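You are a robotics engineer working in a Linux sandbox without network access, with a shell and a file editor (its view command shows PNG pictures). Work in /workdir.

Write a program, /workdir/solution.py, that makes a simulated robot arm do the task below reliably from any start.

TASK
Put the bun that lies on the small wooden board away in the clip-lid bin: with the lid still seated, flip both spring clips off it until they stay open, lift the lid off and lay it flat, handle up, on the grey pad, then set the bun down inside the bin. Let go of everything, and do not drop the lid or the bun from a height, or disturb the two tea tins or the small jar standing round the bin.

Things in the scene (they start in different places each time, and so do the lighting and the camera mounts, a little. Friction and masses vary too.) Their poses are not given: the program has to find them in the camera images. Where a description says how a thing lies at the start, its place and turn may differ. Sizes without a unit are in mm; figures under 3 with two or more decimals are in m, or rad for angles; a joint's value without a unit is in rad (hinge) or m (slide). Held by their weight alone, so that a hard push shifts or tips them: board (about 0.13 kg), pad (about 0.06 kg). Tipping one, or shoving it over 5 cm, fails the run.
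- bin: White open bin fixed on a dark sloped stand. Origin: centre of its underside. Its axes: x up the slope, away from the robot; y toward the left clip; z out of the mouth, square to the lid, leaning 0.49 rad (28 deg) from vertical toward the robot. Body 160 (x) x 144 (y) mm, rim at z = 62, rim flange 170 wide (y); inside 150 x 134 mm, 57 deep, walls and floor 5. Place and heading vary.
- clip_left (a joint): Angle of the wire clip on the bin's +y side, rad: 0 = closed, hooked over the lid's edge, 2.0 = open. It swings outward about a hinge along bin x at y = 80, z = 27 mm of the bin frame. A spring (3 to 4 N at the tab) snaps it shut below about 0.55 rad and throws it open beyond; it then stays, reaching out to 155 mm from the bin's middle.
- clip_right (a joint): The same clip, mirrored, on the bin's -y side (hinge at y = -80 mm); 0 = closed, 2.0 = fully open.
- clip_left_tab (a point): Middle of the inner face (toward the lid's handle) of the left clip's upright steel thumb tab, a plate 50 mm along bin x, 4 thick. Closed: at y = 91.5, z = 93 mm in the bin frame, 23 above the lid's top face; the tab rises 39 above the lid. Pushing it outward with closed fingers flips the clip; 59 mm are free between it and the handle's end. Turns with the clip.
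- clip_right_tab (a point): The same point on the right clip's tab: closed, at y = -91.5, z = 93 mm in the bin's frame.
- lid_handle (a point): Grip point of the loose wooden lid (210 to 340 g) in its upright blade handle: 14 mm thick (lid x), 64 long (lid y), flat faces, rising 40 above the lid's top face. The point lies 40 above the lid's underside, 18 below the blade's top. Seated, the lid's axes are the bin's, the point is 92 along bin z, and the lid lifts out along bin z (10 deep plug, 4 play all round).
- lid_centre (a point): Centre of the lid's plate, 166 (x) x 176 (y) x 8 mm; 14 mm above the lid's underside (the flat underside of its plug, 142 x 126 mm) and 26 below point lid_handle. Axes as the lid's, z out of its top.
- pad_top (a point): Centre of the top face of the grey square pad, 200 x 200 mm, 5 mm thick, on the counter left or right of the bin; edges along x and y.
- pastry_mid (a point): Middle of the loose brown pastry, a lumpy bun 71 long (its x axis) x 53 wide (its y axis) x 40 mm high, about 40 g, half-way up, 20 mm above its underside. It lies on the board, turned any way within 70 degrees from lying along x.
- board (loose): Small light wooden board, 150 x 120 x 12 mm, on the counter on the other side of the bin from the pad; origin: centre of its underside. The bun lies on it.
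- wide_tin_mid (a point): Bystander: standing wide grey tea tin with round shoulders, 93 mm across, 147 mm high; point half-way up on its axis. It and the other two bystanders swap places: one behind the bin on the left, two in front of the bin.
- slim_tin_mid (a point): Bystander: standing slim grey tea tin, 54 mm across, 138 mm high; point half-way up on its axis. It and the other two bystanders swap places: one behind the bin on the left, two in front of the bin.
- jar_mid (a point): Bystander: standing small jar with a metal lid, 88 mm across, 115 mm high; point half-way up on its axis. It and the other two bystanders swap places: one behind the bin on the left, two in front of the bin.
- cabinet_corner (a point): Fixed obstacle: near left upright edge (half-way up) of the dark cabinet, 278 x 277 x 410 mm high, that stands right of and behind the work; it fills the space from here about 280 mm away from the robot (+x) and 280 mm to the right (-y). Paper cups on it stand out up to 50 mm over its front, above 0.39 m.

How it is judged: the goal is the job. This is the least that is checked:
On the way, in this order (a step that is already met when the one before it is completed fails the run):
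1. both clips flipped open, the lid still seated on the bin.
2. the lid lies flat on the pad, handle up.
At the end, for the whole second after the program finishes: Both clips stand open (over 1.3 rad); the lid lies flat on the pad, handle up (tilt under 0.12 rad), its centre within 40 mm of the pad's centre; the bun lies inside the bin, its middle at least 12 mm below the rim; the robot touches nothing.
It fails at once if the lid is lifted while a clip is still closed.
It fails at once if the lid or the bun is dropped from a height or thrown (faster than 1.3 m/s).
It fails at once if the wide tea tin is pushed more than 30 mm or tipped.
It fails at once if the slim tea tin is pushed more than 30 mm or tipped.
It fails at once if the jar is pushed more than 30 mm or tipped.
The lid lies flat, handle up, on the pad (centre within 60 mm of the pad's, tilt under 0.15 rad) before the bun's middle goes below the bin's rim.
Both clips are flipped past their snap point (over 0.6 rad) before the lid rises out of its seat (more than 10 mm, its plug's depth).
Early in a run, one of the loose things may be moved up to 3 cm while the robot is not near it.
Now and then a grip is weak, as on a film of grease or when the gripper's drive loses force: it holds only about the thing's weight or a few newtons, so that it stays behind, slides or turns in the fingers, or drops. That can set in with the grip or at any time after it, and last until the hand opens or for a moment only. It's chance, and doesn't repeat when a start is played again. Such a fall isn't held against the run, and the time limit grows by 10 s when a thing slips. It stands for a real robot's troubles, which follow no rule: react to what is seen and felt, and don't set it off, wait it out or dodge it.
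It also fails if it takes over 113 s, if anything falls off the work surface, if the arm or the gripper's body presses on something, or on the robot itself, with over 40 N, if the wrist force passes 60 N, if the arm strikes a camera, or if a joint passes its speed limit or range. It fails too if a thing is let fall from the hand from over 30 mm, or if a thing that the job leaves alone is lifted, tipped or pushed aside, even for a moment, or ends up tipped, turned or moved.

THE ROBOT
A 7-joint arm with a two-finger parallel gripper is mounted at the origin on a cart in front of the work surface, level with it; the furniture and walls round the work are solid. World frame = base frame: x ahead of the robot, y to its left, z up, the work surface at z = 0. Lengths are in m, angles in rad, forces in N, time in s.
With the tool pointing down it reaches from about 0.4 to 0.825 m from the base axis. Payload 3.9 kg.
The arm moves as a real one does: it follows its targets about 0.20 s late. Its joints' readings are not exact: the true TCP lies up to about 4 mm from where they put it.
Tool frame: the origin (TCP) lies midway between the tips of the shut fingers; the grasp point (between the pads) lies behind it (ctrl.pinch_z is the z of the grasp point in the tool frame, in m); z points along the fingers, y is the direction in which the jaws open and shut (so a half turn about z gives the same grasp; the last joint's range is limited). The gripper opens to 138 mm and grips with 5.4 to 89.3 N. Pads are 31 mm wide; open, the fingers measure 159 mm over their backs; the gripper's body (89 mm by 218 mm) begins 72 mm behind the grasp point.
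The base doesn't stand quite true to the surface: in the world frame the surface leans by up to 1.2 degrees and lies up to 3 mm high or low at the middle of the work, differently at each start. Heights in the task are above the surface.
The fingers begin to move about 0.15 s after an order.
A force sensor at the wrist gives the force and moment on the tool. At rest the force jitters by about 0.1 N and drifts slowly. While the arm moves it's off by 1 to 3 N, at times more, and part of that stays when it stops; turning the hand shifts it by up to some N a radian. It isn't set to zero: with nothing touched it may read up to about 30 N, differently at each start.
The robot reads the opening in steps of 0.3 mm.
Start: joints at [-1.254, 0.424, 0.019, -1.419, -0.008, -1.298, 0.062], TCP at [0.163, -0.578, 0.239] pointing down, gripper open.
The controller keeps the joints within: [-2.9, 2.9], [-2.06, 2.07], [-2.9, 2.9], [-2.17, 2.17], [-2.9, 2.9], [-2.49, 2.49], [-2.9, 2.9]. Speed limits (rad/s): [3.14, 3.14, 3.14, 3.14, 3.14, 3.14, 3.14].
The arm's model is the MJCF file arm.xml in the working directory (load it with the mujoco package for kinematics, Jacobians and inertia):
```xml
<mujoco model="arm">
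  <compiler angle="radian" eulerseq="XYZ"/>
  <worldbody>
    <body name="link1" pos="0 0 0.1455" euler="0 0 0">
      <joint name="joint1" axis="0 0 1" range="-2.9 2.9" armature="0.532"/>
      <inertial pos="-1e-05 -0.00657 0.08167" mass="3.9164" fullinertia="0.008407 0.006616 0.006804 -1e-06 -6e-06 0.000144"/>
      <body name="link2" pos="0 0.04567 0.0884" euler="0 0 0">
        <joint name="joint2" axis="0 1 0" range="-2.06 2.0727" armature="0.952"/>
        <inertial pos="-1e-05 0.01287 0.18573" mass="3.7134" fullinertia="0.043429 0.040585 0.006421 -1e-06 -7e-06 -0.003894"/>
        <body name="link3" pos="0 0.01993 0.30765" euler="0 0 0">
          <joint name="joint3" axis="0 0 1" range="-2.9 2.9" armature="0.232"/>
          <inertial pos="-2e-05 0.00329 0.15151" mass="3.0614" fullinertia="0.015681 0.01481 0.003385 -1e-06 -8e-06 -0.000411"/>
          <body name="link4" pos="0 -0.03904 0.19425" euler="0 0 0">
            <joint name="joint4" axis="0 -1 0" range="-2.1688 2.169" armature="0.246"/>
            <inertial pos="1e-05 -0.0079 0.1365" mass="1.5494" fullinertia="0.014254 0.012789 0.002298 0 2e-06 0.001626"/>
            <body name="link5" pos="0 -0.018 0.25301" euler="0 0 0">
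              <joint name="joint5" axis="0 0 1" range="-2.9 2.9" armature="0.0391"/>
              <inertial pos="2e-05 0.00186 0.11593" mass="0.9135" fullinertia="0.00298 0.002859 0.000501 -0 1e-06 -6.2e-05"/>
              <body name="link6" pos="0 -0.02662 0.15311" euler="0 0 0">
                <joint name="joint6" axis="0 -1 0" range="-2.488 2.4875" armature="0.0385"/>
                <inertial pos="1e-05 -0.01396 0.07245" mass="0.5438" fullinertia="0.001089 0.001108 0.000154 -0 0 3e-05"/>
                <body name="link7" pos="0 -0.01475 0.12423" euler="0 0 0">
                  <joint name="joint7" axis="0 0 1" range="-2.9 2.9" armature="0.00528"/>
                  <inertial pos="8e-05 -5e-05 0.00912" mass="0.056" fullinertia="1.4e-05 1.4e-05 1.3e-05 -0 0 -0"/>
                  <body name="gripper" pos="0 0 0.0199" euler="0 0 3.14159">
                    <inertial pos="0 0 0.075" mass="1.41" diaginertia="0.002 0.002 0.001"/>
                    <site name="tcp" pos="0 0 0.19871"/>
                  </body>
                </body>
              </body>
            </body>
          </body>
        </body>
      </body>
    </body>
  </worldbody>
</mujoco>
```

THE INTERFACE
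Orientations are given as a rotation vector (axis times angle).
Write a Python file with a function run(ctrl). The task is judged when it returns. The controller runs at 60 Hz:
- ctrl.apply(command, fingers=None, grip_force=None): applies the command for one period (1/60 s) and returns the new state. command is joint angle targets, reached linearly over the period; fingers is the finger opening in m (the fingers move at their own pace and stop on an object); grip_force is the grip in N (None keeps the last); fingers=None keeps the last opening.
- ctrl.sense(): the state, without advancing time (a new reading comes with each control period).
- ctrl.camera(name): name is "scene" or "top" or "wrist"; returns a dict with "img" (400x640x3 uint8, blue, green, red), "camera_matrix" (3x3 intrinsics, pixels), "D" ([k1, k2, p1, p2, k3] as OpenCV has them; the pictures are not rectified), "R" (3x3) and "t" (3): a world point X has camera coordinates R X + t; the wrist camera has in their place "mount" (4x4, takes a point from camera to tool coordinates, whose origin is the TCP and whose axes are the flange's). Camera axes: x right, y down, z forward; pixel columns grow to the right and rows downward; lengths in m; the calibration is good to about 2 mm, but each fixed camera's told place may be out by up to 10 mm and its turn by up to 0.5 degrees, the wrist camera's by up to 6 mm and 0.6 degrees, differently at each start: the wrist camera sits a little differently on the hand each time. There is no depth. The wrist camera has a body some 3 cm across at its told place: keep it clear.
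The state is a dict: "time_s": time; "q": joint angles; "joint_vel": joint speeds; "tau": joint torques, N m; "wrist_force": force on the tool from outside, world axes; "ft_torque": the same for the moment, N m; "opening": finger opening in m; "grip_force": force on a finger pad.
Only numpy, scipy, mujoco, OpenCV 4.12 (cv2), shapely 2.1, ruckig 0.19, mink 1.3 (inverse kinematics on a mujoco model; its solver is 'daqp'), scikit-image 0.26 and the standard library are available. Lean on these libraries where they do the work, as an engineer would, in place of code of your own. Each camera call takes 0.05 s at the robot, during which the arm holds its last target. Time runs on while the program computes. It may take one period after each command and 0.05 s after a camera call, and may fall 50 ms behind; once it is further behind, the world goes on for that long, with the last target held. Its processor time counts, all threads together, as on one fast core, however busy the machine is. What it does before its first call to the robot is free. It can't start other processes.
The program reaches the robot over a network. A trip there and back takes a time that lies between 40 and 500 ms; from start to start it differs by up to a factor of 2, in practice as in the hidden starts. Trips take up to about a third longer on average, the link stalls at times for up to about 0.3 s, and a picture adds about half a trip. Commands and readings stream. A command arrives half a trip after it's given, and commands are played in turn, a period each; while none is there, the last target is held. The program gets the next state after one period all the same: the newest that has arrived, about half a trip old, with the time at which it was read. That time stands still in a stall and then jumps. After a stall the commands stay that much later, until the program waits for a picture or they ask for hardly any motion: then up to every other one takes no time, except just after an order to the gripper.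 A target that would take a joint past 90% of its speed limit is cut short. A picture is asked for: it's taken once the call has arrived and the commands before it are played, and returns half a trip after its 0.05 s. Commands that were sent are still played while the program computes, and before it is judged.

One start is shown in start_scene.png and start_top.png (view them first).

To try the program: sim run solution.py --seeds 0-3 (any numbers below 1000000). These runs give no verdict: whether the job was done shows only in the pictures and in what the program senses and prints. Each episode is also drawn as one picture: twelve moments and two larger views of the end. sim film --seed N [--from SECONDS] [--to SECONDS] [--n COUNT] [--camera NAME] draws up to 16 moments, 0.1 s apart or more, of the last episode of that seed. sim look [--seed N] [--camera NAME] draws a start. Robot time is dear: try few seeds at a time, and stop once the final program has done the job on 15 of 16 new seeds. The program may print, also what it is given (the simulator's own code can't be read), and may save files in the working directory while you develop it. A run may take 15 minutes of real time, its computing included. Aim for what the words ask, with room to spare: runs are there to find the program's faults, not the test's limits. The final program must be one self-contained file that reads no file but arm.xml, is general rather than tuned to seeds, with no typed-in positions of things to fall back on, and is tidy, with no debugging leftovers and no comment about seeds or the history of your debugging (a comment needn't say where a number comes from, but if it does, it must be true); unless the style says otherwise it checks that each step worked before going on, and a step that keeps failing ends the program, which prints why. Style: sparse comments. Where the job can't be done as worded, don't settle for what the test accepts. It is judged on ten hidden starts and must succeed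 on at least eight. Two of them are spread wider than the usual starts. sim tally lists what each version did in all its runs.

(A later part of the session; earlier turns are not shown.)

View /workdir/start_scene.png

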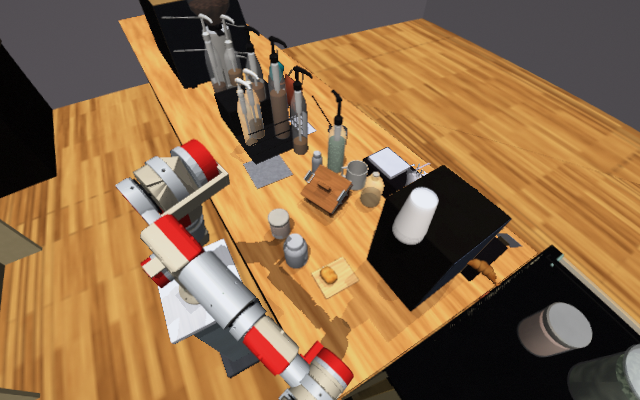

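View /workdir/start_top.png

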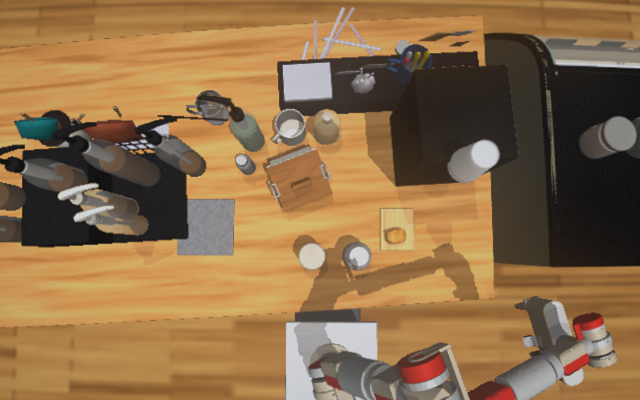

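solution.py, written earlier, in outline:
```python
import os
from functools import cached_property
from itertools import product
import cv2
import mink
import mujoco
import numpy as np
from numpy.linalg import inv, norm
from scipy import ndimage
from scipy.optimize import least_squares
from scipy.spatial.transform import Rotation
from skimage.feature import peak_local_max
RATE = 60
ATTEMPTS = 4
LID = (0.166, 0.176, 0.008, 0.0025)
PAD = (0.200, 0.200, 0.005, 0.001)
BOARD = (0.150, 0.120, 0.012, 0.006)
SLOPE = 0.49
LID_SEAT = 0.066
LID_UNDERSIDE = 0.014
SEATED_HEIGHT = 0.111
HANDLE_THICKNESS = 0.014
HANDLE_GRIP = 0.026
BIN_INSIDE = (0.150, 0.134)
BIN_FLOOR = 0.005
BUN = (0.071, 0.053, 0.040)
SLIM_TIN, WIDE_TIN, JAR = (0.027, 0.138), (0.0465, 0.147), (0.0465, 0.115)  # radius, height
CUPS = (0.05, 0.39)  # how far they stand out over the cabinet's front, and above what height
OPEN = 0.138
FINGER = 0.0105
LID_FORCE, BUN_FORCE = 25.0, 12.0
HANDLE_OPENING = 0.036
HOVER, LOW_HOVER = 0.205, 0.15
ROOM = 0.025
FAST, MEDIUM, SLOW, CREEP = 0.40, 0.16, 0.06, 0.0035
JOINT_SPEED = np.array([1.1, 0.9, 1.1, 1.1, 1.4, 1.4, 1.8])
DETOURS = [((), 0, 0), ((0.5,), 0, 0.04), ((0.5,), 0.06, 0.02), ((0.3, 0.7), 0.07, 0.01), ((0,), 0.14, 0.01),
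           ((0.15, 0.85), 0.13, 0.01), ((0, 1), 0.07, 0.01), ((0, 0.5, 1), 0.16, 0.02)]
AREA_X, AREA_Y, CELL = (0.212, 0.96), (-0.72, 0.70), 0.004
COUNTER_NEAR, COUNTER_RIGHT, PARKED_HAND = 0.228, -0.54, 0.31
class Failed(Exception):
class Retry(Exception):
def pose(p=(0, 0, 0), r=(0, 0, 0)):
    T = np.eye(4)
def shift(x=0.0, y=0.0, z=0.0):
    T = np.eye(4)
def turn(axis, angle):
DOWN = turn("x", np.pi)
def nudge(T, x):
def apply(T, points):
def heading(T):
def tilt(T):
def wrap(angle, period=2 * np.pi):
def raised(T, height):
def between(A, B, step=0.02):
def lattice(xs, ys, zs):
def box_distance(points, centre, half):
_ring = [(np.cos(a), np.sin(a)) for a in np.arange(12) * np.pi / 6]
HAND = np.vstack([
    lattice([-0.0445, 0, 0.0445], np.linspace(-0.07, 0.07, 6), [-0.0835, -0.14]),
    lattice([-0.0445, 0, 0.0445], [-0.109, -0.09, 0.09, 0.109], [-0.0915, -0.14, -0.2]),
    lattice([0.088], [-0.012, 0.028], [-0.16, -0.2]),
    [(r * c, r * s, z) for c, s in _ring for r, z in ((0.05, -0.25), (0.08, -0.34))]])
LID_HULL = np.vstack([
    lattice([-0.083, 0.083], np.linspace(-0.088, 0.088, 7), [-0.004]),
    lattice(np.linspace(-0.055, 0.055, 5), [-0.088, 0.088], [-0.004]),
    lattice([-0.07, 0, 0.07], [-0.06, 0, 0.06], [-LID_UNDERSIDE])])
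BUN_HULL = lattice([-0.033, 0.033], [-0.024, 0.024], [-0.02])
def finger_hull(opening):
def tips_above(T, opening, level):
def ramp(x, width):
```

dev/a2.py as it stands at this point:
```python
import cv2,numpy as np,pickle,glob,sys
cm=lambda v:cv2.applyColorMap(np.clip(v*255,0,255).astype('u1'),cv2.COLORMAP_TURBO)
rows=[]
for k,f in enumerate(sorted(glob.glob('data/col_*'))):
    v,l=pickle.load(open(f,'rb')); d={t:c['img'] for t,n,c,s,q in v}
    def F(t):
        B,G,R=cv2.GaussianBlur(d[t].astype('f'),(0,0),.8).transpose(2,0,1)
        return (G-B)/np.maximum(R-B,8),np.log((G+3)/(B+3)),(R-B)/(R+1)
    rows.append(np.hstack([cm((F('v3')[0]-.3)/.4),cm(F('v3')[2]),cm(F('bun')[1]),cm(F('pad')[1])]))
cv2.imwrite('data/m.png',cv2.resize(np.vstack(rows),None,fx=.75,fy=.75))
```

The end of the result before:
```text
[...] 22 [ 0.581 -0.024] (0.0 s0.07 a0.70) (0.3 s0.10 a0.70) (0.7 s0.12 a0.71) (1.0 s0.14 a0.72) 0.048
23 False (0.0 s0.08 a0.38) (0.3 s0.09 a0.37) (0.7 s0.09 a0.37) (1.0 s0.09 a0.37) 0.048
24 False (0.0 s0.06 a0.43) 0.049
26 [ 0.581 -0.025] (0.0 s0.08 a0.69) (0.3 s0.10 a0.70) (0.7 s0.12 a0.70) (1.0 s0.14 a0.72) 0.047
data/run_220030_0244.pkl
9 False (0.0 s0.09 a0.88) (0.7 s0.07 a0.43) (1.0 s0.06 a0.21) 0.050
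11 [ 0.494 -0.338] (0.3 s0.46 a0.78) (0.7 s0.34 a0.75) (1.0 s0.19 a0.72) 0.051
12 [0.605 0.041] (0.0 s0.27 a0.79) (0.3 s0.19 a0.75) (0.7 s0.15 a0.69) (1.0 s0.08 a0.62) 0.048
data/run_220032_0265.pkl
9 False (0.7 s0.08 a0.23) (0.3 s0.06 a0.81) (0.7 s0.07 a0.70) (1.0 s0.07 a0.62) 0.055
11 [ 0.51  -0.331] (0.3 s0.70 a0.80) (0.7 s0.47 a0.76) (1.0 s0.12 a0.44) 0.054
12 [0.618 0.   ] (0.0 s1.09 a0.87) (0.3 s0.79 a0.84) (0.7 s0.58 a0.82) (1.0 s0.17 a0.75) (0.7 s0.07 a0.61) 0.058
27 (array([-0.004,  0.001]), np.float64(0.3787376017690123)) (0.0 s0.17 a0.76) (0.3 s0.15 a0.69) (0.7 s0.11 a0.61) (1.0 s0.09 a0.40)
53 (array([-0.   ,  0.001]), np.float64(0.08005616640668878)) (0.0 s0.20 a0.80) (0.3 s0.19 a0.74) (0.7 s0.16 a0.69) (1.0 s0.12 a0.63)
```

```bash
cd /workdir && for d in 0 -0.03; do python dev/mock.py $d > data/mock$d.txt 2>&1 & done; wait; for d in 0 -0.03; do echo == $d; wc -l < data/mock$d.txt; grep -E '!!!' data/mock$d.txt | cut -c1-220; done; grep -E ' [TLH]?-[0-9]+ ' data/mock0.txt | cut -c1-200; grep '^80 ' data/mock0.txt data/mock-0.03.txt | cut -c1-200; awk 'length>120{print FNR": "length}' solution.py; grep -n '#' solution.py
```

```bash
cd /workdir && sed -n '/    # -- moving/,/    # -- first look/p;/    def carry_bun/,$p' solution.py
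```

```text
== 0
109
== -0.03
109
108 lid [0.599 0.115] 0.21 pad [0.42  0.464] 3 120 83 120 21 30(p0.00) -14 T-13 L8 L8 L8 H16 L8 27 64 57 29 | trav -13 t 66 cpu 0.9 q3 0.02 q7 2.43 v 1.80 
data/mock0.txt:80 lid [0.463 0.02 ] -0.38 pad [0.28  0.396] 3 118 T6 77 118 135 62(p0.00) 82 135 143 94 23 | trav 6 t 65 cpu 1.1 q3 0.53 q7 1.02 v 1.80 
data/mock-0.03.txt:80 lid [0.434 0.02 ] -0.38 pad [0.248 0.396] 3 118 T-21 45 T10 42 135 57(p0.08) 82 135 128 94 23 | trav -21 t 65 cpu 1.6 q3 0.58 q7 1.08 v 1.80 
21:# Plates as (x, y, z, edge radius); a plate's frame is at its centre.
34:SLIM_TIN, WIDE_TIN, JAR = (0.027, 0.138), (0.0465, 0.147), (0.0465, 0.115)  # radius, height
35:CUPS = (0.05, 0.39)  # how far they stand out over the cabinet's front, and above what height
45:# Ways round obstacles: at which shares of a swing to draw the hand in and raise it, and by how much.
49:# The area that is mapped, the counter's near and right bounds, and how far ahead the parked hand shows in it.
62:# ---------------------------------------------------------------- geometry
126:# Points on the gripper's body, its camera and the wrist, in the tool frame.
149:# ---------------------------------------------------------------- vision
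449:            # The jar's lid is a warmer white than the tin's.
495:            # Heights are known better than places, so a gap overhead counts double.
504:# ---------------------------------------------------------------- arm
641:# ---------------------------------------------------------------- the job
651:    # -- looking
667:        # The gripper's body hides the bottom of the picture.
698:    # -- moving
776:    # -- first look
801:        # The lid, now well known, shows how far the top camera is out.
807:    # -- clips
850:    # -- lid
919:        # Aimed a little up the slope, from where the lid settles into its seat.
935:        # The map takes the flat mat that may reach over the pad's corner for something tall.
941:        # Rise with the lid's low edge staying over where it was, clear of the tins and above the seat.
998:    # -- bun
```

```text
    # -- moving

    def choose(self, options, held=None, at_bin=False, overlap=0.02):
        """Of (penalty, tool poses, note[, held points]) options, the roomiest within reach."""
        best, best_score = None, -np.inf
        for penalty, poses, note, *own in sorted(options, key=lambda o: o[0]):
            if best_score >= ROOM - penalty:
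                break
            gap = self.obstacles.clearance(poses, own[0] if own else held, at_bin)
            if min(gap, ROOM) - penalty > best_score and gap > -overlap and self.arm.reaches(poses):
                best, best_score = (poses, note), min(gap, ROOM) - penalty
        if best is None:
            raise Failed("no pose for the hand is both free and within reach")
        return best

    def travel(self, goal, held=finger_hull(OPEN), watch=None):
        """Swing to a pose above the work, drawn in or raised on the way if need be."""
        start, end = self.arm.q, self.arm.ik(goal)
        if end is None:
            raise Failed("a pose is out of reach")
        least = min(ROOM, self.obstacles.clearance([self.arm.tool, goal], held) - 0.003)
        routes = []
        for shares, pull, rise in DETOURS:
            stops = [start]
            for share in shares:
                q = start + share * (end - start)
                T = self.arm.fk(q)
                radius = norm(T[:2, 3])
                inward = -T[:2, 3] / radius * np.clip(radius - 0.4, 0, pull)
                via = self.arm.ik(shift(*inward, rise) @ T, q)
                stops += [] if via is None else [via]
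            targets = self.arm.swing([*stops, end])
            routes.append((self.obstacles.clearance([self.arm.fk(q) for q in targets[::5]], held), targets))
            if routes[-1][0] > least:
                break
        best = max(gap for gap, _ in routes)
        return self.arm.play(next(targets for gap, targets in routes if gap > best - 0.003), watch)

    def approach(self, T):
        """Poses that lead down from just under the hover height and along the fingers to T."""
        near = T @ shift(z=-0.04)
        return [raised(near, LOW_HOVER), raised(near, (near[2, 3] + LOW_HOVER) / 2), near, T]

    def hover(self, T, held):
        """A pose at the hover height over T, set back from whatever overhangs it."""
        spots = [(0.05 * np.hypot(dx, dy), between(T, shift(dx, dy) @ raised(T, HOVER), 0.015), None)
                 for dx, dy in product((0, -0.03, -0.06, -0.1, 0.03), (0, -0.04, 0.04))]
        return self.choose(spots, held, at_bin=True, overlap=np.inf)[0][-1]

    def twist(self, T):
        """Penalty for the turn of the hand that it takes to get to T."""
        return 0.001 * abs(wrap(np.arctan2(T[1, 3], T[0, 3]) - heading(T)) - self.arm.q[6])

    def descend(self, T):
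        watch = self.arm.feels(12.0)
        low, _, near, _ = self.approach(T)
        legs = [(low, MEDIUM), (near, MEDIUM), (T @ shift(z=-0.012), 0.1), (T, 0.04)]
        if self.arm.line(legs, watch) or self.arm.settle(watch):
            self.arm.halt()
            raise Retry("the hand met something on its way down")

    def let_go(self, opening):
        self.arm.fingers(opening, wait=True)
        if self.arm.tool[2, 3] < HOVER - 0.005:
            low, _, near, _ = self.approach(self.arm.tool)
            self.arm.line([(near, 0.12), (low, 0.25), (self.hover(low, finger_hull(opening)), 0.25)])

    def touch_down(self, T, up, limit):
        """Lower what is held, which should land at the tool pose T, until it is felt to rest."""
        watch = self.arm.feels(2 * limit, up)
        if self.arm.line([(shift(*(0.004 * up)) @ T, 0.025)], watch) or self.arm.settle(watch):
            self.arm.halt()
            self.arm.line([(shift(*(0.004 * up)) @ self.arm.tool, SLOW)])
            self.arm.settle()
        watch = self.arm.feels(limit, up)
        if self.arm.line([(shift(*(-0.009 * up)) @ T, CREEP)], watch) or self.arm.settle(watch):
            self.arm.halt()

    # -- first look
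    def carry_bun(self, bun):
        options = []
        for spin, roll, pitch in product(np.arange(4) * np.pi / 2, (0, -0.2, 0.2, -0.4, 0.4), (0, -0.15, 0.15)):
            lengthwise = abs(np.sin(spin)) > 0.5
            opening = BUN[0 if lengthwise else 1] + 0.028
            grasp = turn("z", spin) @ turn("x", pitch) @ turn("y", roll) @ DOWN @ self.pinch
            grasp = tips_above(grasp, opening, 0.008 - BUN[2] / 2)
            penalty = 0.014 * lengthwise + 0.02 * abs(roll) + 0.08 * abs(pitch) + self.twist(bun @ grasp)
            options.append((penalty, self.approach(bun @ grasp), (grasp, opening), finger_hull(opening)))
        poses, (grasp, opening) = self.choose(options)
        self.arm.fingers(opening, BUN_FORCE)
        self.travel(self.hover(poses[0], finger_hull(opening)))
        self.descend(poses[-1])
        width = self.arm.grip(opening, BUN_FORCE)

        def lost():
            return self.arm.opening < BUN[2] / 2

        if lost():
            raise Retry("the fingers missed the bun")
        hull = np.vstack([apply(inv(grasp), BUN_HULL), finger_hull(width)])
        (hover, near, rest), _ = self.choose(self.bun_rests(grasp, width + 0.014), hull, at_bin=True)
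        up = self.bin[:3, 2]
        rise = [(shift(z=0.03) @ poses[-1], 0.08), (poses[0], 0.25), (self.hover(poses[0], hull), 0.25)]
        if (self.arm.line(rise, lost) or self.travel(hover, hull, lost)
                or self.arm.line([(near, MEDIUM), (shift(*(0.025 * up)) @ rest, 0.1)], lost)):
            raise Retry("the bun slipped out of the hand")
        self.arm.settle()
        self.touch_down(rest, up, 1.2)
        self.arm.fingers(self.arm.opening + 0.014, wait=True)
        self.arm.line([(near, 0.1), (hover, MEDIUM)])

    def bun_is_inside(self):
        """Whether something brown and as big as the bun hides the bin's white floor."""
        view = self.look_at_bin()
        inside = grid(*[np.arange(CELL - side / 2, side / 2, CELL) for side in BIN_INSIDE], BIN_FLOOR + BUN[2] / 2)
        brown = inside[sample(view.warm * view.lit, view.pixels(apply(self.bin, inside))) > 0.55]
        return 0.5 < len(brown) * CELL ** 2 / (BUN[0] * BUN[1]) < 1.6

    def search_bun(self):
        """Rough place of a bun that got away: under the hand, or else anywhere in the top picture."""
        below = np.r_[self.arm.fk(self.arm.state["q"])[:2, 3], BOARD[2] + BUN[2] / 2]
        bun = spot_bun(self.look_down(below), below, reach=0.12)
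        return self.look_from_top(np.sign(self.pad[1, 3])).bun(below[2]) if bun is None else bun[:3, 3]

    def move_bun(self):
        plan = self.top()
        self.obstacles.update(plan, self.pad)
        rough = plan.bun(BOARD[2] + BUN[2] / 2)
        for _ in range(ATTEMPTS):
            try:
                self.carry_bun(self.locate_bun(rough))
                if self.bun_is_inside():
                    return
                print("the bun is not in the bin yet")
            except Retry as trouble:
                print(trouble)
                self.let_go(self.arm.opening + 0.01)
                if norm(self.arm.tool[:2, 3] - self.bin[:2, 3]) < 0.17 and self.bun_is_inside():
                    return
            rough = self.search_bun()
        raise Failed("the bun could not be put in the bin")


def run(ctrl):
    job = Job(ctrl)
    try:
        job.survey()
        job.open_clips()
        job.move_lid()
        job.move_bun()
    except Failed as why:
        print(f"Stopped: {why}.")
    else:
        print("Done: the clips are open, the lid is on the pad and the bun is in the bin.")
```

```bash
cd /workdir && python - <<'E'
exec(open('dev/ed.py').read())
sub('''        brown = inside[sample(view.warm * view.lit, view.pixels(apply(self.bin, inside))) > 0.55]
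        return 0.5 < len(brown) * CELL ** 2 / (BUN[0] * BUN[1]) < 1.6
''','''        brown = sample(view.warm * view.lit, view.pixels(apply(self.bin, inside))) > 0.55
        return 0.45 < brown.sum() * CELL ** 2 / (BUN[0] * BUN[1]) < 1.6
''')
sub("lead down from just under the hover height and","lead down from the low hover height and")
save()
import pickle,glob
from solution import *
class C:
    def sense(s): return dict(q=np.zeros(7))
arm=Arm(C())
for key,p,r in (('0369',(594.2,-29.3,107.7),(-.039,-.494,-.161)),('0244',(614.8,25.3,106),(-.059,-.485,-.22)),('0265',(632.3,-11.9,106.1),(.061,-.496,.141))):
    log,shots,ev=pickle.load(open(glob.glob(f'data/run_*{key}.pkl')[0],'rb'))
    B=pose(np.array(p)/1e3,r)@shift(z=-LID_SEAT); cnt=View(shots[2][1],np.eye(4)).read_counter().counter; mount,_=fit_mount(shots[2][1],.138)
    v=View(shots[12][1],arm.fk(shots[12][2]['q'])@mount,cnt)
    inside = grid(*[np.arange(CELL - side / 2, side / 2, CELL) for side in BIN_INSIDE], BIN_FLOOR + BUN[2] / 2)
    w=sample(v.warm*v.lit,v.pixels(apply(B,inside))); print(key,(w>.55).sum()*CELL**2/BUN[0]/BUN[1],'floor warm',np.percentile(w,[50,75]).round(2))
E
sim run solution.py --seeds 300-303 2>&1 | cut -c1-230
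```

```text
0369 0.8758968907786342 floor warm [0.03 0.05]
0244 0.8758968907786342 floor warm [0.08 0.12]
0265 0.8844007440871645 floor warm [0.1  0.12]
seed 300: ran (65.9 s, 1.03 s of it while the program computed)
  peaks (forces smoothed over 0.04 s; joint_speed as a share of its limit): {'wrist_N': 8.26, 'joint_speed': 0.58}
  printed:
    the grip is weak
    Done: the clips are open, the lid is on the pad and the bun is in the bin.
seed 301: ran (63.11 s, 0.44 s of it while the program computed)
  peaks (forces smoothed over 0.04 s; joint_speed as a share of its limit): {'wrist_N': 9.21, 'joint_speed': 0.57}
  printed:
    Done: the clips are open, the lid is on the pad and the bun is in the bin.
seed 302: ran (70.34 s, 1.81 s of it while the program computed)
  peaks (forces smoothed over 0.04 s; joint_speed as a share of its limit): {'wrist_N': 10.92, 'joint_speed': 0.59}
  printed:
    the grip is weak
    the grip is weak
    Done: the clips are open, the lid is on the pad and the bun is in the bin.
seed 303: ran (70.08 s, 0.49 s of it while the program computed)
  peaks (forces smoothed over 0.04 s; joint_speed as a share of its limit): {'wrist_N': 11.7, 'joint_speed': 0.59}
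  printed:
    Done: the clips are open, the lid is on the pad and the bun is in the bin.
seed 300 drawn, picture: /workdir/pics/film_29_300.png
seed 301 drawn, picture: /workdir/pics/film_29_301.png
seed 302 drawn, picture: /workdir/pics/film_29_302.png
seed 303 drawn, picture: /workdir/pics/film_29_303.png
4 run
```

```bash
cd /workdir && cat > dev/ends.py <<'E'
import sys,glob,cv2,numpy as np,os
rows=[]
for s in sys.argv[1:]:
    im=cv2.imread(max(glob.glob(f'pics/film_*_{s}.png'),key=os.path.getmtime))[675:].copy(); cv2.putText(im,s,(10,430),0,1,(255,255,255),2); rows.append(im)
cv2.imwrite('data/m.png',np.vstack(rows))
E
python dev/ends.py 300 301 302 303
```

View /workdir/data/m.png

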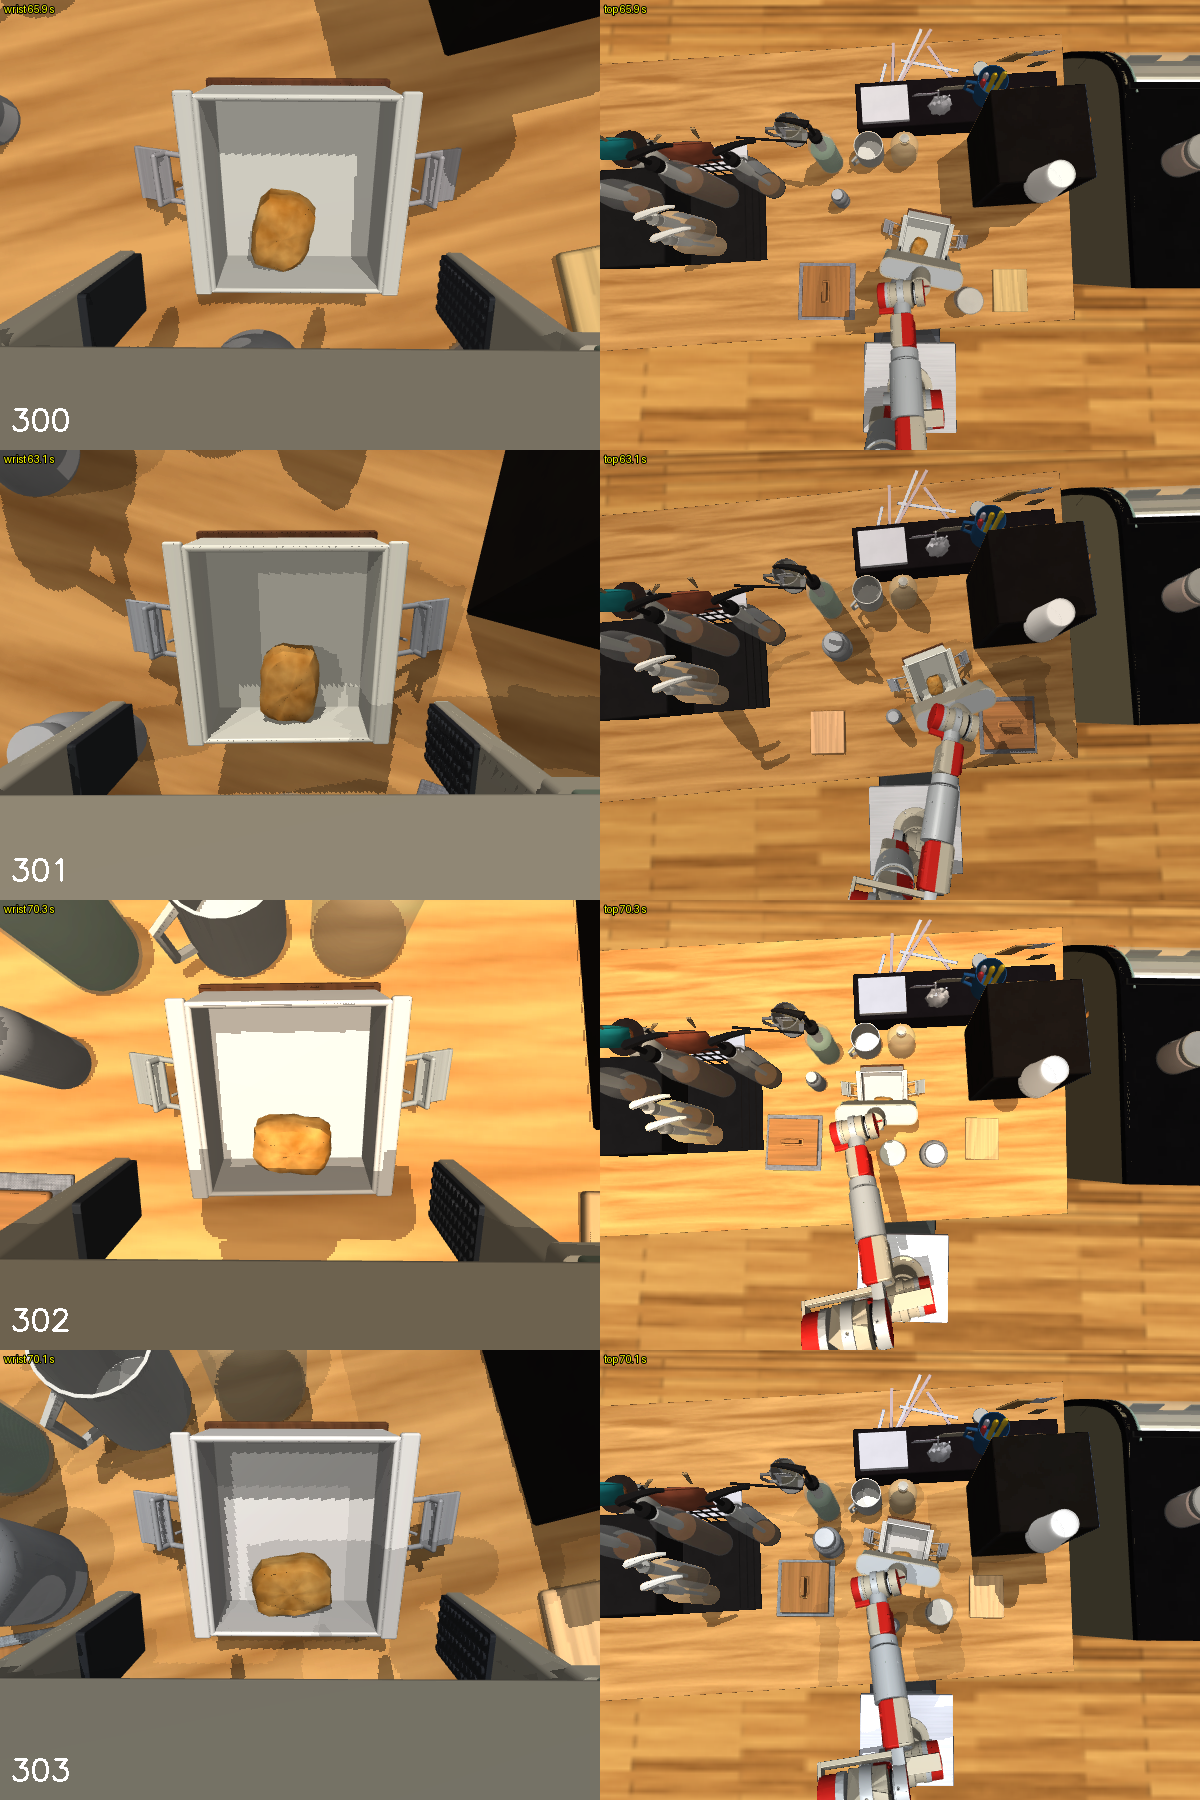

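```bash
cd /workdir && sim run solution.py --seeds 304-307 2>&1 | cut -c1-230; python dev/ends.py 304 305 306 307
```

View /workdir/data/m.png

```text
seed 304: ran (62.7 s, 0.41 s of it while the program computed)
  peaks (forces smoothed over 0.04 s; joint_speed as a share of its limit): {'wrist_N': 6.58, 'joint_speed': 0.57}
  printed:
    Done: the clips are open, the lid is on the pad and the bun is in the bin.
seed 305: ran (12.52 s, 1.28 s of it while the program computed)
  peaks (forces smoothed over 0.04 s; joint_speed as a share of its limit): {'wrist_N': 3.43, 'joint_speed': 0.32}
  printed:
    Stopped: the wrist camera cannot make out the lid or the fingers.
seed 306: ran (65.3 s, 0.42 s of it while the program computed)
  peaks (forces smoothed over 0.04 s; joint_speed as a share of its limit): {'wrist_N': 12.96, 'joint_speed': 0.59}
  printed:
    Done: the clips are open, the lid is on the pad and the bun is in the bin.
seed 307: ran (63.04 s, 0.66 s of it while the program computed)
  peaks (forces smoothed over 0.04 s; joint_speed as a share of its limit): {'wrist_N': 12.81, 'joint_speed': 0.59}
  printed:
    Done: the clips are open, the lid is on the pad and the bun is in the bin.
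seed 304 drawn, picture: /workdir/pics/film_33_304.png
seed 305 drawn, picture: /workdir/pics/film_33_305.png
seed 306 drawn, picture: /workdir/pics/film_33_306.png
seed 307 drawn, picture: /workdir/pics/film_33_307.png
4 run
```

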